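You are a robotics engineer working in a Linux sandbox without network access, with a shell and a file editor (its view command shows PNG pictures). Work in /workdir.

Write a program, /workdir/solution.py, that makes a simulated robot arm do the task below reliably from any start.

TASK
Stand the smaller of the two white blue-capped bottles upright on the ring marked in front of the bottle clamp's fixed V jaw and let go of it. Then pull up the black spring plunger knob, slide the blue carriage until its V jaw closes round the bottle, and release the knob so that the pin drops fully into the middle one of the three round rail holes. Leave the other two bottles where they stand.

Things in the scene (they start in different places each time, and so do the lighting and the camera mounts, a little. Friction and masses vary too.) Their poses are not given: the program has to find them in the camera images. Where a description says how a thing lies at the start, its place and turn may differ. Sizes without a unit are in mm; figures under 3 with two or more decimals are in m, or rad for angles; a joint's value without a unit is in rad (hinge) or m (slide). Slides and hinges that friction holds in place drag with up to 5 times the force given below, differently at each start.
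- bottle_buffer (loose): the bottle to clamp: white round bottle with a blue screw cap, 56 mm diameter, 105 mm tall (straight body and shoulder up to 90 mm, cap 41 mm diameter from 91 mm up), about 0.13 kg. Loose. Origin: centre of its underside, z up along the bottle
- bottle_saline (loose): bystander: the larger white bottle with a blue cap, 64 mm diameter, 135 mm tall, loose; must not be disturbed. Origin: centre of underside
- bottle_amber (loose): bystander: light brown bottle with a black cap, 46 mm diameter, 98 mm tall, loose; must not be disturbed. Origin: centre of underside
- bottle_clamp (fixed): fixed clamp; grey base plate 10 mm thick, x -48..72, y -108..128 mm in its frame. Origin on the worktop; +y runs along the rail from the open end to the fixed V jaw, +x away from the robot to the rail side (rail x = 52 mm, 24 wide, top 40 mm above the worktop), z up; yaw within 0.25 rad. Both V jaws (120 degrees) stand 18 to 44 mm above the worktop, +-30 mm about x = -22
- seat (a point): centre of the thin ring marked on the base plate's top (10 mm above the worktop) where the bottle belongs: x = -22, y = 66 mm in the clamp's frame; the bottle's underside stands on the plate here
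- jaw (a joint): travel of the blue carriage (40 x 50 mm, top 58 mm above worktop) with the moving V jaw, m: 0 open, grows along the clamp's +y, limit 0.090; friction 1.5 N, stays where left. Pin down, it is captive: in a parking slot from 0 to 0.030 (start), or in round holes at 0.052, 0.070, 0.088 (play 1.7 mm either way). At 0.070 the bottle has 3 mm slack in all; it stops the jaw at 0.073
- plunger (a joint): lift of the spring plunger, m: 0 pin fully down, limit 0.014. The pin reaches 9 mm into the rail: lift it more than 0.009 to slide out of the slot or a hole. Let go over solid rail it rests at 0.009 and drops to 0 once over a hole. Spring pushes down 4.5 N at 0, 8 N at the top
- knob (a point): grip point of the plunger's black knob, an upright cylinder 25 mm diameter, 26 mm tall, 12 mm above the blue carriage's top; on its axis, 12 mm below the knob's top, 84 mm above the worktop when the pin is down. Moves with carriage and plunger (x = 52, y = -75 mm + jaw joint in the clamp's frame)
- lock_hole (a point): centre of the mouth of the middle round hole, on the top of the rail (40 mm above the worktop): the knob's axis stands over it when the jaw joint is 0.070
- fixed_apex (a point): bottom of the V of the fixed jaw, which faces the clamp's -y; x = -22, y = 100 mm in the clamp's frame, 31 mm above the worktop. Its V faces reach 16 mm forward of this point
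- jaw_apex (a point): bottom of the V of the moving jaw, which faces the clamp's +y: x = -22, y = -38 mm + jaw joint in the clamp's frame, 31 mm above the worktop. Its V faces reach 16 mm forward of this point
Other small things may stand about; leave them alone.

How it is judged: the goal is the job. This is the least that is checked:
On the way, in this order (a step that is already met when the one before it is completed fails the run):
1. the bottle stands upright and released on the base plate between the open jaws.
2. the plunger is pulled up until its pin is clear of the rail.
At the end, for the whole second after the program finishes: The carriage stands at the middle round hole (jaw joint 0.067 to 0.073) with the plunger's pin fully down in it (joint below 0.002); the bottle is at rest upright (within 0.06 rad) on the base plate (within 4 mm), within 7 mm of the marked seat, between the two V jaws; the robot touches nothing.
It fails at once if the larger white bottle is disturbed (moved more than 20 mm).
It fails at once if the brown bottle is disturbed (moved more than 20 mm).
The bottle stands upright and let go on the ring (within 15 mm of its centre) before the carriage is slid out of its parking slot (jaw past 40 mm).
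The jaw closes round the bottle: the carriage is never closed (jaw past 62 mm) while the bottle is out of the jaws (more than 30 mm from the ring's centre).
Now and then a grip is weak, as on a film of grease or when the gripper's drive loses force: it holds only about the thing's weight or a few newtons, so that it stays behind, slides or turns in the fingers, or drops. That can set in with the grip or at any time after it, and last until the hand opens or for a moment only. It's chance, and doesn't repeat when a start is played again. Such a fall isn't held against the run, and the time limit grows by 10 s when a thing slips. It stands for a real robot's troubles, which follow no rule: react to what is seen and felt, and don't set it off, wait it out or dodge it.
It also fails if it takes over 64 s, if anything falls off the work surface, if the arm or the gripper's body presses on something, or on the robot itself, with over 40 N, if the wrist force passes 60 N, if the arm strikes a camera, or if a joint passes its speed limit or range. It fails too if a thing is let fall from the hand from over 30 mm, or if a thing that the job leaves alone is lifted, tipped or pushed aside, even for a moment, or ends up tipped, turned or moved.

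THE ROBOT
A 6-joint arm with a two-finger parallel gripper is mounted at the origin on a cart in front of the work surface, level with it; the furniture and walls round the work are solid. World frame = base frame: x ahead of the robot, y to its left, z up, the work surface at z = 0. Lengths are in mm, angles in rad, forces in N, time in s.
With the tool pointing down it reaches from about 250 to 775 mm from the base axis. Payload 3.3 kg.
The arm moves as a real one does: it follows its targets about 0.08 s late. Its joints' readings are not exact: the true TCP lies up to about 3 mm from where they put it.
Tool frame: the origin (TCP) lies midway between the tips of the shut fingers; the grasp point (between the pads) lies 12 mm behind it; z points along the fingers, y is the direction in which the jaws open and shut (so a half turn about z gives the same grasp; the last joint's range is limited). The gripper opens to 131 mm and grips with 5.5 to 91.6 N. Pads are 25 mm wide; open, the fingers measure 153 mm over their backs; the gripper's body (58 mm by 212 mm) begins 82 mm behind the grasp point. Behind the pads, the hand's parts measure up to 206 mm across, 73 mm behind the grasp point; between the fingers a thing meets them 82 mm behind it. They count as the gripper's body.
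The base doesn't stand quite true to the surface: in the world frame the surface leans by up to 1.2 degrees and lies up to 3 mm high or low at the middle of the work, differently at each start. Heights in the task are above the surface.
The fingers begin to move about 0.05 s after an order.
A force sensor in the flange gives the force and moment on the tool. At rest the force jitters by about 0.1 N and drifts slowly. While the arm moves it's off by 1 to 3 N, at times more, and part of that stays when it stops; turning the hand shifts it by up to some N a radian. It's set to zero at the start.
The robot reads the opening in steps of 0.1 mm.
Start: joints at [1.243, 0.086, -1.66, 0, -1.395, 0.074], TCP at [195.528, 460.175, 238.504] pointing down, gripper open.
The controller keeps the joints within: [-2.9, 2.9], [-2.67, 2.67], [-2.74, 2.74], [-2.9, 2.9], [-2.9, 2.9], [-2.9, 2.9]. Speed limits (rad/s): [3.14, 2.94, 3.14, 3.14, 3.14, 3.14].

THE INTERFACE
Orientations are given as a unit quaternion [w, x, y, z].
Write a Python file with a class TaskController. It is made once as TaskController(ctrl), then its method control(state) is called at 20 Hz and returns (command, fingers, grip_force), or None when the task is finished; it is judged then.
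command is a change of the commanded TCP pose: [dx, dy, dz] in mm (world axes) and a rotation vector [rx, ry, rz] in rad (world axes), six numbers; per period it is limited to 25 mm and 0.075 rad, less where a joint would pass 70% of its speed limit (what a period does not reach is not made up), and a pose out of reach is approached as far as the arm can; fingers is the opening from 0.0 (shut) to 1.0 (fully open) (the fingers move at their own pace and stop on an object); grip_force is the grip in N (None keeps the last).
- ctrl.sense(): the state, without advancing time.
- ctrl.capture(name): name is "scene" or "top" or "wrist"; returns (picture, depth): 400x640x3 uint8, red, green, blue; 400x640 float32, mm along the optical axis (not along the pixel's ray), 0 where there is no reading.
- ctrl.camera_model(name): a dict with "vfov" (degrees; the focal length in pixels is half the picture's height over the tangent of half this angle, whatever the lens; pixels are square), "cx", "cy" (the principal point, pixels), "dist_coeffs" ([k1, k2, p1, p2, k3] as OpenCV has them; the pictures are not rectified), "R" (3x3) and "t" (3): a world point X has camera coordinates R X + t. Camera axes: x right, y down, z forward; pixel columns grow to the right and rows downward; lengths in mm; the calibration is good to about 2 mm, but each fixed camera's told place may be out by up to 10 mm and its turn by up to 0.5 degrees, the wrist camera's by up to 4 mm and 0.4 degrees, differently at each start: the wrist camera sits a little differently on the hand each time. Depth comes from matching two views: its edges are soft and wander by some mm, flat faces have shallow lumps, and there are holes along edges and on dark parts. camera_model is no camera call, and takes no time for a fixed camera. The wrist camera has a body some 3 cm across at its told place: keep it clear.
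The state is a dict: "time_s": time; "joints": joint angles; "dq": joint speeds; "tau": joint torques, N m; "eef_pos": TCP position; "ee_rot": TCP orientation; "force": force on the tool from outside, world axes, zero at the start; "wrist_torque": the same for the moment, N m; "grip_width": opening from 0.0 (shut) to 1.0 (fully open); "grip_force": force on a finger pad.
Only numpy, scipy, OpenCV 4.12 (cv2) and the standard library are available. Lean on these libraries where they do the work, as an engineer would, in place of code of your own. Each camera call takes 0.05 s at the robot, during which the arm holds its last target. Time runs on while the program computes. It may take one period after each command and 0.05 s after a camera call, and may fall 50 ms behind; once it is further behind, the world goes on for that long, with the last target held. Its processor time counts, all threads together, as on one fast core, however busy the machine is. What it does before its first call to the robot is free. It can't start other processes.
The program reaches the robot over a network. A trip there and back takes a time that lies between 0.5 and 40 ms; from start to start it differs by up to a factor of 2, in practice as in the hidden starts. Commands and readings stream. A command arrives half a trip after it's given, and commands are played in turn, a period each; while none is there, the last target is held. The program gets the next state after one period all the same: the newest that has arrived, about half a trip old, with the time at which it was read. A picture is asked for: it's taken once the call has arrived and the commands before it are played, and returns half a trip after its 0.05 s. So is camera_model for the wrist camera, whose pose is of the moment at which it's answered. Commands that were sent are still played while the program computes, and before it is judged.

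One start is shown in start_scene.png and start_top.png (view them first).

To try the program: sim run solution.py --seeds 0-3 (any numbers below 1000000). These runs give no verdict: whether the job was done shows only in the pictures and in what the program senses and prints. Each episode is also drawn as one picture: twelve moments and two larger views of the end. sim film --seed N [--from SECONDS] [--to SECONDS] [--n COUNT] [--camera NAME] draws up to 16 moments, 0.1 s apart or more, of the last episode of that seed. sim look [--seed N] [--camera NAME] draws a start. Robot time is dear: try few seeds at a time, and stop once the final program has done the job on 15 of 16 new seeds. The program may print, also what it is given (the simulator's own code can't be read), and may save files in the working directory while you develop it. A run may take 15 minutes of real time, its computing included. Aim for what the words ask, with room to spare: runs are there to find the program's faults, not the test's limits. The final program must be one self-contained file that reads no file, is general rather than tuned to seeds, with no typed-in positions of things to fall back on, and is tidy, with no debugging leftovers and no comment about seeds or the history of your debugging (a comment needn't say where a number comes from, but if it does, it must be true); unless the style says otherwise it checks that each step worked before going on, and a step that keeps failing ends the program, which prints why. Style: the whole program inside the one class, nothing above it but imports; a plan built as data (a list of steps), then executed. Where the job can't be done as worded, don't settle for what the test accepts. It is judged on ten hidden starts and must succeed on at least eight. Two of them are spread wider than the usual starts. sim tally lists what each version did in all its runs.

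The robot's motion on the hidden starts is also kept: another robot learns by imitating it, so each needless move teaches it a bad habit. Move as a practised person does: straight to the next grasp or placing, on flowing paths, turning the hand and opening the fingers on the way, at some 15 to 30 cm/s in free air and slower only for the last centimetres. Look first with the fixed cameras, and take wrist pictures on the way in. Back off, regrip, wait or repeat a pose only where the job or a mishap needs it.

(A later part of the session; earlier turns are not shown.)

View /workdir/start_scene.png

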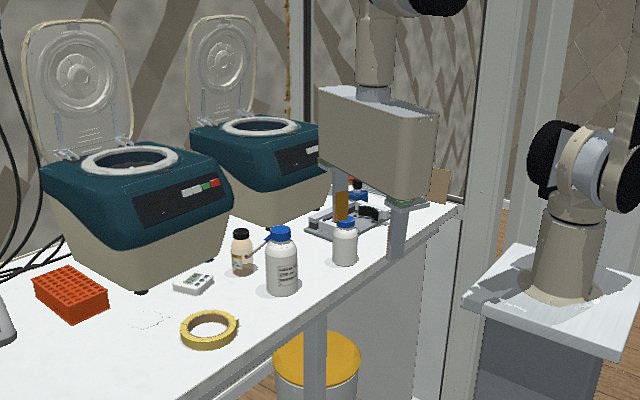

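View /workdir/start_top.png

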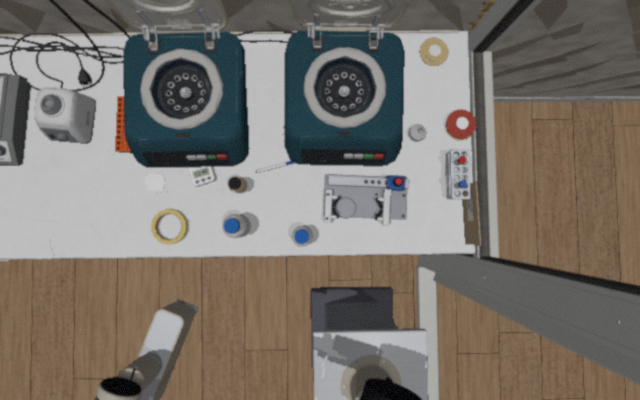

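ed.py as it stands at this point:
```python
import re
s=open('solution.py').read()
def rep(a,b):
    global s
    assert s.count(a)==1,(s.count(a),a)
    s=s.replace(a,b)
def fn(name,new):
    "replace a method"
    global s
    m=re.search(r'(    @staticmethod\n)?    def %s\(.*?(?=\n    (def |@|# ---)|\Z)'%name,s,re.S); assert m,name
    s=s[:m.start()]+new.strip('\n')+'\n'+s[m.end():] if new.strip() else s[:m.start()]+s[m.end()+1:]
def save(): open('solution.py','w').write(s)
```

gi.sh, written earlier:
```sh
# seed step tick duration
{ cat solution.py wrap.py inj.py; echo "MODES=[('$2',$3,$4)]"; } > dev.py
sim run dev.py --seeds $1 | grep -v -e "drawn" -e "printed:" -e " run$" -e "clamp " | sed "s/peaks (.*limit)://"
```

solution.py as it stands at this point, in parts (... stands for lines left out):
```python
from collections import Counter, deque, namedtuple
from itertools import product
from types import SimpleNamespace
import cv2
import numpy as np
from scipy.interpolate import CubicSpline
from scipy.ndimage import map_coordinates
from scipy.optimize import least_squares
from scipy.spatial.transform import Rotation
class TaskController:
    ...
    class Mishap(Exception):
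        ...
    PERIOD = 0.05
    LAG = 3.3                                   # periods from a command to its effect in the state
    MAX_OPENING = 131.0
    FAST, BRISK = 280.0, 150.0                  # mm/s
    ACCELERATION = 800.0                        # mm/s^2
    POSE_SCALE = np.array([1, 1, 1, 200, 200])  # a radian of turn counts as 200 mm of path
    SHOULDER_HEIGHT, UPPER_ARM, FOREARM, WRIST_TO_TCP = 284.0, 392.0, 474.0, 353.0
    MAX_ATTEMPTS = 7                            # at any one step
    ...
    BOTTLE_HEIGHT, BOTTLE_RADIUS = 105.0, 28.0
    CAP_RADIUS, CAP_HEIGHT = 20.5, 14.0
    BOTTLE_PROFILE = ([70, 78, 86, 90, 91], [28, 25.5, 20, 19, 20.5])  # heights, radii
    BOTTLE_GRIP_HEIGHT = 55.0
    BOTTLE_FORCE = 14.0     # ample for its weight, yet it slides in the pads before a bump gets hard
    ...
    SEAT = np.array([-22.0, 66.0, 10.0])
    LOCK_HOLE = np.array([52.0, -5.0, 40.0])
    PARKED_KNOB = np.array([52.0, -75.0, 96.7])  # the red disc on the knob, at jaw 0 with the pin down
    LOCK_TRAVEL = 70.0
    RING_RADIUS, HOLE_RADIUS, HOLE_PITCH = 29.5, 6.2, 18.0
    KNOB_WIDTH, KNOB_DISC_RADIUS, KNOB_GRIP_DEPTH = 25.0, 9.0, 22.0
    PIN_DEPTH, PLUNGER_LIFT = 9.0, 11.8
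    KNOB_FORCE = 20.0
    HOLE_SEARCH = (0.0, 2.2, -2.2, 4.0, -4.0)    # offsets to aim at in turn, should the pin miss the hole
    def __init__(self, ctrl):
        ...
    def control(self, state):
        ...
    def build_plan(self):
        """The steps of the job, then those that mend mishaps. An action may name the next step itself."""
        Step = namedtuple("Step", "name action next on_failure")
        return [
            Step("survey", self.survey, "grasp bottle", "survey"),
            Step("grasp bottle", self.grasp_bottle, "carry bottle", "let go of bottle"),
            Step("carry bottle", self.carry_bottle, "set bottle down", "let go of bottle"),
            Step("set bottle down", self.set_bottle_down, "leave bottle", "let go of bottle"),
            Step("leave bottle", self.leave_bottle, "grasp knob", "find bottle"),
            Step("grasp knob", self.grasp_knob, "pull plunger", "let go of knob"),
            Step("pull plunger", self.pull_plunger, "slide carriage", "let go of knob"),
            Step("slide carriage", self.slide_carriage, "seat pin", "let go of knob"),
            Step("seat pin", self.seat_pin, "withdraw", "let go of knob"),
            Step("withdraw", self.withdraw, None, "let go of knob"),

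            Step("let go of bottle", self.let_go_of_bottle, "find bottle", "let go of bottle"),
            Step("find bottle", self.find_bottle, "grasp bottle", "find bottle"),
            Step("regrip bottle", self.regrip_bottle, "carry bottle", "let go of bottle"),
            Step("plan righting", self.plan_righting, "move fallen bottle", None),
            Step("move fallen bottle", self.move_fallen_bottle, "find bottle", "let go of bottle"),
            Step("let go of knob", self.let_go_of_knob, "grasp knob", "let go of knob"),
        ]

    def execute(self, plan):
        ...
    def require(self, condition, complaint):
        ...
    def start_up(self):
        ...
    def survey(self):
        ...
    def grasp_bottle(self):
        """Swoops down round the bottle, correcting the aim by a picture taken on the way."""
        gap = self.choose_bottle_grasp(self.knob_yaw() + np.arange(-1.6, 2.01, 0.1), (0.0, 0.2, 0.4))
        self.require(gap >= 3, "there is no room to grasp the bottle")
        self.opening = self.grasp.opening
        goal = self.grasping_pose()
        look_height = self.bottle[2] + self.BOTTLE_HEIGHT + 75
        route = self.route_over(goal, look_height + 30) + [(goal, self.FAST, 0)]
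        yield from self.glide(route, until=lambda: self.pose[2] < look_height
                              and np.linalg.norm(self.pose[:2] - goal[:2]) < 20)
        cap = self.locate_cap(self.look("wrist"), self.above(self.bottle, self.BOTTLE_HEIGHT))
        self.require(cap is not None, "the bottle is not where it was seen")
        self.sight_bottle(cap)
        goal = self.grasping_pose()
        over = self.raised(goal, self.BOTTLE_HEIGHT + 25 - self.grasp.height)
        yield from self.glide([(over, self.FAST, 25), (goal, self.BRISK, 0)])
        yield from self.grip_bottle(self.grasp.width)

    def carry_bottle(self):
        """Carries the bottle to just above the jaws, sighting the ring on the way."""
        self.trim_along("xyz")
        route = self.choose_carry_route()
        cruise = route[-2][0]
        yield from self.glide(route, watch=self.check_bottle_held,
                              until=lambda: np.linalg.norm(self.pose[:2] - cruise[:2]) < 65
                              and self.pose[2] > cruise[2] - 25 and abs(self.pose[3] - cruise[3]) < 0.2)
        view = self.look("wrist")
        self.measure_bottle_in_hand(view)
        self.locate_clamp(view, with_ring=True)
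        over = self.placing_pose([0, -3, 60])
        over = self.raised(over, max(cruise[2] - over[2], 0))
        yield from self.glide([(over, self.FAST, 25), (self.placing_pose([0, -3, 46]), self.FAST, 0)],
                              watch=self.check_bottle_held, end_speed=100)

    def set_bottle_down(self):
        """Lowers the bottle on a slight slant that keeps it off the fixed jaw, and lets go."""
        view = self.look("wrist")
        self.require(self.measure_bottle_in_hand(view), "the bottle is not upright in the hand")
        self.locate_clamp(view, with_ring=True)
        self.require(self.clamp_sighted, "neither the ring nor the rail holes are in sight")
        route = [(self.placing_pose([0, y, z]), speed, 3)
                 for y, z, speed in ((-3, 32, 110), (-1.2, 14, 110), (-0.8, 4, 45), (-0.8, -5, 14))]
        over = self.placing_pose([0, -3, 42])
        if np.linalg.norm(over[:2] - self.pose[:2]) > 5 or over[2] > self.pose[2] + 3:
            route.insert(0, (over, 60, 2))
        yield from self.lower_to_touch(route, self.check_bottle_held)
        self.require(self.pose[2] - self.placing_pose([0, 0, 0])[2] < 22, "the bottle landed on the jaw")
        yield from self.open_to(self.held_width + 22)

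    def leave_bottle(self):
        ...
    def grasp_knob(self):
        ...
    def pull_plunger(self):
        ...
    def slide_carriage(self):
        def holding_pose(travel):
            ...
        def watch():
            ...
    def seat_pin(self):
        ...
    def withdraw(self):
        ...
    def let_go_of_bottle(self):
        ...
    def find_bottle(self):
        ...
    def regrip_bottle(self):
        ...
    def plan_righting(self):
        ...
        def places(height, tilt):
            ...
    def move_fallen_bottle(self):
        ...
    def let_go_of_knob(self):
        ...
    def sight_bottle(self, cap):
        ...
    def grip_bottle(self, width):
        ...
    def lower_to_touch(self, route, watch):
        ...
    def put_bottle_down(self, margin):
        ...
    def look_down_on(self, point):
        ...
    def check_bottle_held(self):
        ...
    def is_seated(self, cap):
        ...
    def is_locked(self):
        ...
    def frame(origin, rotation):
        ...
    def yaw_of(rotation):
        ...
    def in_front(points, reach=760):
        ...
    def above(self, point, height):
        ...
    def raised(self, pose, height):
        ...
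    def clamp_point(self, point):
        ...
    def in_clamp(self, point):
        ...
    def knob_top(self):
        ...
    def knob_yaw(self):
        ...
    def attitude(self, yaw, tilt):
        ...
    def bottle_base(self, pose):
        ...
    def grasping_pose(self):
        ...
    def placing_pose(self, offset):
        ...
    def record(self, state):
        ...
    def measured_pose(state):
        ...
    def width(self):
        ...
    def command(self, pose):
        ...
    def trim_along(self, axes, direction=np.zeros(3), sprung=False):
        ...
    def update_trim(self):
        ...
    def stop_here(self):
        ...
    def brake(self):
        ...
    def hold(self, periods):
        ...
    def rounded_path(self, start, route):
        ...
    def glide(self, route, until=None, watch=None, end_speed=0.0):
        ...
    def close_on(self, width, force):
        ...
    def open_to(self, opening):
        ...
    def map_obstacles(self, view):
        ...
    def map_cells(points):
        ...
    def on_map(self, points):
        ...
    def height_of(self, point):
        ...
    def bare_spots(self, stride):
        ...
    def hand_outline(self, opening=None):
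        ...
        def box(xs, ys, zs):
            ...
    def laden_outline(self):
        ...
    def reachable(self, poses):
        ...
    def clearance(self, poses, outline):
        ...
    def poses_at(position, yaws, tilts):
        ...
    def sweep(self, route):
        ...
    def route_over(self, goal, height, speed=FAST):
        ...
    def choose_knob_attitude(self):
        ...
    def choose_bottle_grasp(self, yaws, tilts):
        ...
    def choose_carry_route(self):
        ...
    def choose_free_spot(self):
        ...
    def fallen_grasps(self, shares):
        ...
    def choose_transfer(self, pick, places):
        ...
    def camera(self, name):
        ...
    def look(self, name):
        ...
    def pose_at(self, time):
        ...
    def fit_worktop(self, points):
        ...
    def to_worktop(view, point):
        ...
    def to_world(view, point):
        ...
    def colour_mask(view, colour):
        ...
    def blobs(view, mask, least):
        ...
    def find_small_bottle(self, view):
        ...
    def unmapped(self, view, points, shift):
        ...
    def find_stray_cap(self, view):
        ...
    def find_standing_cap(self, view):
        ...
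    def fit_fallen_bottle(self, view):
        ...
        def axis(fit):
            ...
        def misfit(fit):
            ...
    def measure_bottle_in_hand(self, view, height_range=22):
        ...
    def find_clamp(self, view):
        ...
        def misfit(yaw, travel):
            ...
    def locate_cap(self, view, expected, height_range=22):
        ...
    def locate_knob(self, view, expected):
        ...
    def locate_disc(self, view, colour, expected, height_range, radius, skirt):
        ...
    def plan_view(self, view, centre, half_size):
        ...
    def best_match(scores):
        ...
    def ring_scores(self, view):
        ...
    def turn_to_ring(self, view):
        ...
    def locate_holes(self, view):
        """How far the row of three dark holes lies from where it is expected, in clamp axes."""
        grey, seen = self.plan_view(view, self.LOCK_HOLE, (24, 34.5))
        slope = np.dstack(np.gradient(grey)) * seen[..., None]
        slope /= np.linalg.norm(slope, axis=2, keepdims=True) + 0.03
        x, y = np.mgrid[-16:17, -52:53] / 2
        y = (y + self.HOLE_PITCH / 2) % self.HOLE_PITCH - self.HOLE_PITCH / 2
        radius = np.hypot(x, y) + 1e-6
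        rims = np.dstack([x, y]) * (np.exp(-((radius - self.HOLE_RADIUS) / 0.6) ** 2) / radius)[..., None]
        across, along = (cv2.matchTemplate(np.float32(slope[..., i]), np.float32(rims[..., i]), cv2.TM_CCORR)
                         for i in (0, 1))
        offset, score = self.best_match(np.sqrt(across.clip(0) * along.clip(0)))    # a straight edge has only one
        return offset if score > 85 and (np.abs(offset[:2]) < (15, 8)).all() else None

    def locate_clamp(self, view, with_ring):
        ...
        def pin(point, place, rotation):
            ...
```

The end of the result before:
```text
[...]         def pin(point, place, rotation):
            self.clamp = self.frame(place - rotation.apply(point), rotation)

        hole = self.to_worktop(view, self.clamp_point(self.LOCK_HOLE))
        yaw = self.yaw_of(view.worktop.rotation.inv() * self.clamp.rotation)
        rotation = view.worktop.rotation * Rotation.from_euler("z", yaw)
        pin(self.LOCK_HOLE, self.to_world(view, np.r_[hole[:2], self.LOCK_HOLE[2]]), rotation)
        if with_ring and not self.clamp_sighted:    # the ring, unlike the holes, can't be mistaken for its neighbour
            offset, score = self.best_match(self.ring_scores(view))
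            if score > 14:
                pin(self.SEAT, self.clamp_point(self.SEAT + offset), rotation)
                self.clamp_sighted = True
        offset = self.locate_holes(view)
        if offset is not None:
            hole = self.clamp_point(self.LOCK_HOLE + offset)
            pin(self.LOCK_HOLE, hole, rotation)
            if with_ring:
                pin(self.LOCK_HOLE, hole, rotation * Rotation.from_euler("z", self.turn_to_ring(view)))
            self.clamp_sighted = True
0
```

```bash
cd /workdir; cat > e11.py <<'E'
from ed import *
rep("until=lambda: self.pose[2] < look_height\n","until=lambda: self.pose[2] < look_height and self.velocity[2] < 0\n")
rep("""self.require(self.measure_bottle_in_hand(view), "the bottle is not upright in the hand")""","self.measure_bottle_in_hand(view)")
rep("# a straight edge has only one","# a straight edge lacks one")
save()
E
python3 e11.py; sed -i 's/s.k>3:/s.k>3 or s.k==0:/' inj.py; sh gi.sh 30 "carry bottle" 12 1; sh gi.sh 31 "set bottle down" 1 99; sh gi.sh 32 "slide carriage" 16 99; sh gi.sh 33 "carry bottle" 26 2; sed -n 290,420p solution.py
```

```text
seed 30: ran (17.89 s, 0.27 s of it while the program computed)
   {'wrist_N': 26.32, 'joint_speed': 0.19}
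      tag 416_369
      grasp gap 30 h 55 [0.05 0.  ] knob 0.00 0.16 yaw 0.052 [ 563. -122.   82.]
      route [[422.0, 373.0, 133.0], [421.0, 178.0, 135.0], [488.0, -4.0, 137.0], [489.0, -5.0, 62.0]] [0.05 0.  ]
    3.2 s, carry bottle: the bottle slipped
      grasp gap 30 h 55 [0.05 0.  ] knob 0.00 0.16 yaw 0.052 [ 569. -120.   97.]
      route [[421.0, 374.0, 132.0], [419.0, 179.0, 134.0], [487.0, -4.0, 136.0], [488.0, -5.0, 61.0]] [0.05 0.  ]
      INJECT carry bottle 12 1 5.09
    5.2 s, carry bottle: the grip has gone weak
      grasp gap 24 h 55 [0.05 0.  ] knob 0.00 0.16 yaw 0.052 [ 569. -120.   97.]
      route [[433.0, 376.0, 133.0], [426.0, 181.0, 135.0], [488.0, -4.0, 137.0], [489.0, -5.0, 62.0]] [0.05 0.  ]
      seat err [1.2 1.3 0.3]
      knob leave bottle True 22.5 0.2
      knob pull plunger True 21.5 10.2
      knob withdraw True 69.7 -0.6
    Done after 16.5 s: jaw 69.7 mm, plunger -0.6 mm
      F {'set bottle down': 28} cpu [23, 28, 194]
seed 31: ran (19.88 s, 0.32 s of it while the program computed)
   {'wrist_N': 3.89, 'joint_speed': 0.31}
      tag 554_360
      grasp gap 30 h 55 [-0.   0.2] knob 0.00 0.00 yaw -0.004 [546. -92.  95.]
      route [[540.0, 351.0, 128.0], [499.0, 185.0, 125.0], [458.0, 20.0, 123.0], [460.0, 20.0, 63.0]] [-0.   0.2]
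      INJECT set bottle down 1 99 5.22
    5.5 s, set bottle down: the grip has gone weak
    10.0 s, find bottle: the bottle is nowhere to be seen
    11.4 s, find bottle: the bottle is nowhere to be seen
    12.8 s, find bottle: the bottle is nowhere to be seen
    14.2 s, find bottle: the bottle is nowhere to be seen
    15.7 s, find bottle: the bottle is nowhere to be seen
    17.1 s, find bottle: the bottle is nowhere to be seen
    18.5 s, find bottle: the bottle is nowhere to be seen
    Giving up: 'find bottle' was tried 7 times; last trouble: find bottle: the bottle is nowhere to be seen
      F {} cpu [22, 31, 196]
seed 32: ran (12.67 s, 0.27 s of it while the program computed)
   {'wrist_N': 20.29, 'joint_speed': 0.26}
      tag 510_457
      grasp gap 15 h 55 [-0.02  0.  ] knob 0.00 0.00 yaw -0.020 [505. -39.  92.]
      route [[508.0, 435.0, 187.0], [470.0, 247.0, 183.0], [432.0, 59.0, 180.0], [434.0, 60.0, 60.0]] [-0.02  0.  ]
      seat err [-0.6  1.1 -0.1]
      knob leave bottle True 23.2 -0.2
      knob pull plunger True 22.9 10.3
      INJECT slide carriage 16 99 10.0
    10.2 s, slide carriage: the knob slipped in the fingers
      knob let go of knob True 68.0 -0.9
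      knob withdraw True 68.6 -0.3
    Done after 11.3 s: jaw 68.6 mm, plunger -0.3 mm
      F {'set bottle down': 22} cpu [29, 57, 204]
seed 33: ran (29.71 s, 0.4 s of it while the program computed)
   {'wrist_N': 22.32, 'joint_speed': 0.43}
      tag 426_310
      grasp gap 15 h 55 [0.38 0.  ] knob 0.00 0.00 yaw -0.116 [535. -11. 100.]
      route [[432.0, 310.0, 138.0], [524.0, 230.0, 139.0], [479.0, 117.0, 139.0], [478.0, 116.0, 64.0]] [-0.12  0.  ]
      INJECT carry bottle 26 2 4.17
    4.3 s, carry bottle: the grip has gone weak
      seat err [ -19.7 -202.5  -11.1]
      grasp gap 30 h 55 [-0.14  0.  ] knob 0.00 0.00 yaw -0.144 [533. -14.  96.]
      route [[432.0, -83.0, 144.0], [453.0, 17.0, 143.0], [475.0, 117.0, 142.0], [474.0, 117.0, 67.0]] [-0.14  0.  ]
    18.7 s, carry bottle: the bottle slipped
      seat err [ -18.  -207.8   -9.1]
      grasp gap 30 h 55 [-0.14  0.  ] knob 0.00 0.00 yaw -0.144 [533. -14.  96.]
      route [[430.0, -87.0, 142.0], [453.0, 15.0, 141.0], [476.0, 117.0, 141.0], [475.0, 117.0, 66.0]] [-0.14  0.  ]
      seat err [1.3 0.1 0.1]
      knob leave bottle True 16.9 -0.0
      knob pull plunger True 15.1 11.7
      knob withdraw True 70.2 -0.2
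    Done after 28.3 s: jaw 70.2 mm, plunger -0.2 mm
      F {'move fallen bottle': 18, 'set bottle down': 19, 'slide carriage': 24} cpu [26, 72, 197]
        yield from self.brake()
        self.trim_along("xyz")
        view = self.look("wrist")
        cap = self.find_standing_cap(view)
        if cap is None:
            view = yield from self.look_down_on(self.pose[:3])
            if self.find_stray_cap(view) is None:
                yield from self.glide([(self.raised(self.start_pose, 30), self.FAST, 0)])
                stray = self.find_stray_cap(self.look("top"))
                self.require(stray is not None, "the bottle is nowhere to be seen")
                view = yield from self.look_down_on(stray + self.map_shift)
            cap = self.find_standing_cap(view)
        if cap is None:
            self.fit_fallen_bottle(view)
            return "plan righting"
        self.sight_bottle(cap)
        offset = np.linalg.norm(self.bottle[:2] - self.pose[:2])
        if self.clamp_sighted and self.is_seated(cap) and (offset < 9 or self.pose[2] > cap[2] + 20):
            return "leave bottle"
        if offset < 9 and abs(self.pose[4]) < 0.45 and self.choose_bottle_grasp(self.pose[3:4], self.pose[4:]) >= 6:
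            return "regrip bottle"

    def regrip_bottle(self):
        """Grasps the bottle that stands right under the open hand."""
        yield from self.open_to(self.grasp.opening)
        yield from self.glide([(self.grasping_pose(), self.BRISK, 0)])
        yield from self.grip_bottle(self.grasp.width)

    def plan_righting(self):
        """Plans to stand the fallen bottle up or, if it is hemmed in, first to lay it where there is room for that."""
        def places(height, tilt):
            return np.vstack([self.poses_at(self.above(spot, height), np.arange(-2.1, 3.1, 0.3), tilt)
                              for spot in spots])

        self.opening = 2 * self.BOTTLE_RADIUS + 16
        spots = self.bare_spots(8)
        self.require(len(spots), "there is no bare spot on the worktop")
        for pick, side, swing in self.fallen_grasps((0.5, 0.65, 0.35, 0.25)):
            upright = pick[4] + side * swing
            base = self.attitude(pick[3], upright).apply(self.attitude(*pick[3:]).inv().apply(self.bottle - pick[:3]))
            self.transfer = self.choose_transfer(pick, places(-base[2], upright))
            yield from self.hold(1)
            if self.transfer:
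                return
        for pick, side, swing in self.fallen_grasps((0.0, 0.15, -0.2, -0.4)):
            options = places(self.BOTTLE_RADIUS - 5, pick[4] + side * (swing - np.pi / 2))
            leaning = np.c_[options[:, :4], np.full(len(options), -side * np.pi / 5)]
            roomy = self.clearance(leaning, self.hand_outline(self.opening + 30)) >= 12
            ends = self.on_map(options[:, None, :3] + np.multiply.outer(
                [-50, 50], np.c_[np.cos(options[:, 3]), np.sin(options[:, 3]), 0 * options[:, 3]]).swapaxes(0, 1))
            roomy &= (self.obstacles[self.map_cells(ends)][..., -1] < 8).all(axis=1)
            roomy &= (self.edge_distance[self.map_cells(ends)] > 45).all(axis=1)
            self.transfer = self.choose_transfer(pick, options[roomy]) if roomy.any() else None
            yield from self.hold(1)
            if self.transfer:
                return
        raise self.Mishap("there is no room to take hold of the fallen bottle")

    def move_fallen_bottle(self):
        pick, lifted, turned, place = self.transfer
        route = self.route_over(pick, pick[2] + 130, self.BRISK)
        yield from self.glide(route + [(self.raised(pick, 50), self.BRISK, 0), (pick, 60, 0)])
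        yield from self.grip_bottle(2 * self.BOTTLE_RADIUS)
        self.trim_along("xyz")
        yield from self.glide([(lifted, 200, 15), (turned, 200, 15), (self.raised(place, 40), self.BRISK, 0)],
                              watch=self.check_bottle_held, end_speed=60)
        yield from self.lower_to_touch([(self.raised(place, 10), 60, 0), (self.raised(place, -8), 25, 0)],
                                       self.check_bottle_held)
        yield from self.open_to(2 * self.BOTTLE_RADIUS + 22)
        yield from self.glide([(self.raised(self.pose, 120), self.BRISK, 0)])

    def let_go_of_knob(self):
        """Opens the fingers and sees where the carriage and the plunger have come to rest."""
        yield from self.open_to(self.KNOB_WIDTH + 22)
        yield from self.hold(2)
        knob = self.in_clamp(self.state["eef_pos"])
        knob[2] = self.PARKED_KNOB[2] + self.PIN_DEPTH / 2
        self.require(self.locate_knob(self.look("wrist"), self.clamp_point(knob)), "the knob is not in sight")
        if self.is_locked():
            return "withdraw"
        if abs(self.travel - self.aims[0]) < 1.5:   # the carriage went where it was sent, so the aim is off
            self.aims.rotate(-1)

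    # ------------------------------------------------------------------ parts of steps

    def sight_bottle(self, cap):
        """Takes the bottle's place from the wrist camera. The first time, this gives the top camera's error."""
        self.bottle = self.above(cap, -self.BOTTLE_HEIGHT)
        if self.surveyed_bottle is not None:
            self.map_shift = self.bottle - self.surveyed_bottle
            self.clamp.origin = self.clamp.origin + self.map_shift
            self.surveyed_bottle = None

    def grip_bottle(self, width):
        yield from self.close_on(width, self.BOTTLE_FORCE)
        position, rotation = self.measured_pose(self.state)
        self.bottle_in_hand = rotation.inv().apply(self.bottle - position) * [1, 0, 1]

    def lower_to_touch(self, route, watch):
        self.trim_along("xy")
        rest = np.median([state["force"][2] for state in self.history])
        touched = yield from self.glide(route, watch=watch, until=lambda: self.state["force"][2] - rest > 4.5)
        self.stop_here()
        return touched

    def put_bottle_down(self, margin):
        """Stands the held bottle on a free spot, feeling for the surface over the last `margin` mm."""
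        goal = self.choose_free_spot()
        drop = self.pose[2] - goal[2]
        route = [(self.raised(goal, -6), 25, 0)]
        if drop > margin:
            route.insert(0, (self.raised(goal, margin), 120, 0))
        if np.linalg.norm(goal[:2] - self.pose[:2]) > 5:
            route.insert(0, (self.raised(goal, max(drop, 0)), self.BRISK, 10))
        yield from self.lower_to_touch(route, lambda: self.require(self.width() > 25, "the bottle fell"))

    def look_down_on(self, point):
        """Takes a wrist picture from high above a point, with the hand upright."""
        view_point = np.r_[point[:2] - 40 * np.array([np.cos(self.pose[3]), np.sin(self.pose[3])]),
                           self.clamp.origin[2] + 265, self.pose[3], 0.0]
        route = [(view_point, self.FAST if abs(self.pose[4]) < 0.01 else self.BRISK, 0)]
        if self.pose[2] < view_point[2] - 60:
            route.insert(0, (self.raised(self.pose, view_point[2] - 40 - self.pose[2]), self.FAST, 30))
        yield from self.glide(route)
        yield from self.hold(2)
        return self.look("wrist")

    def check_bottle_held(self):
        self.require(-2 < self.width() - self.held_width < 3, "the bottle slipped")
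        self.require(self.state["grip_force"] > 0.3 * self.grip_force, "the grip has gone weak")
```

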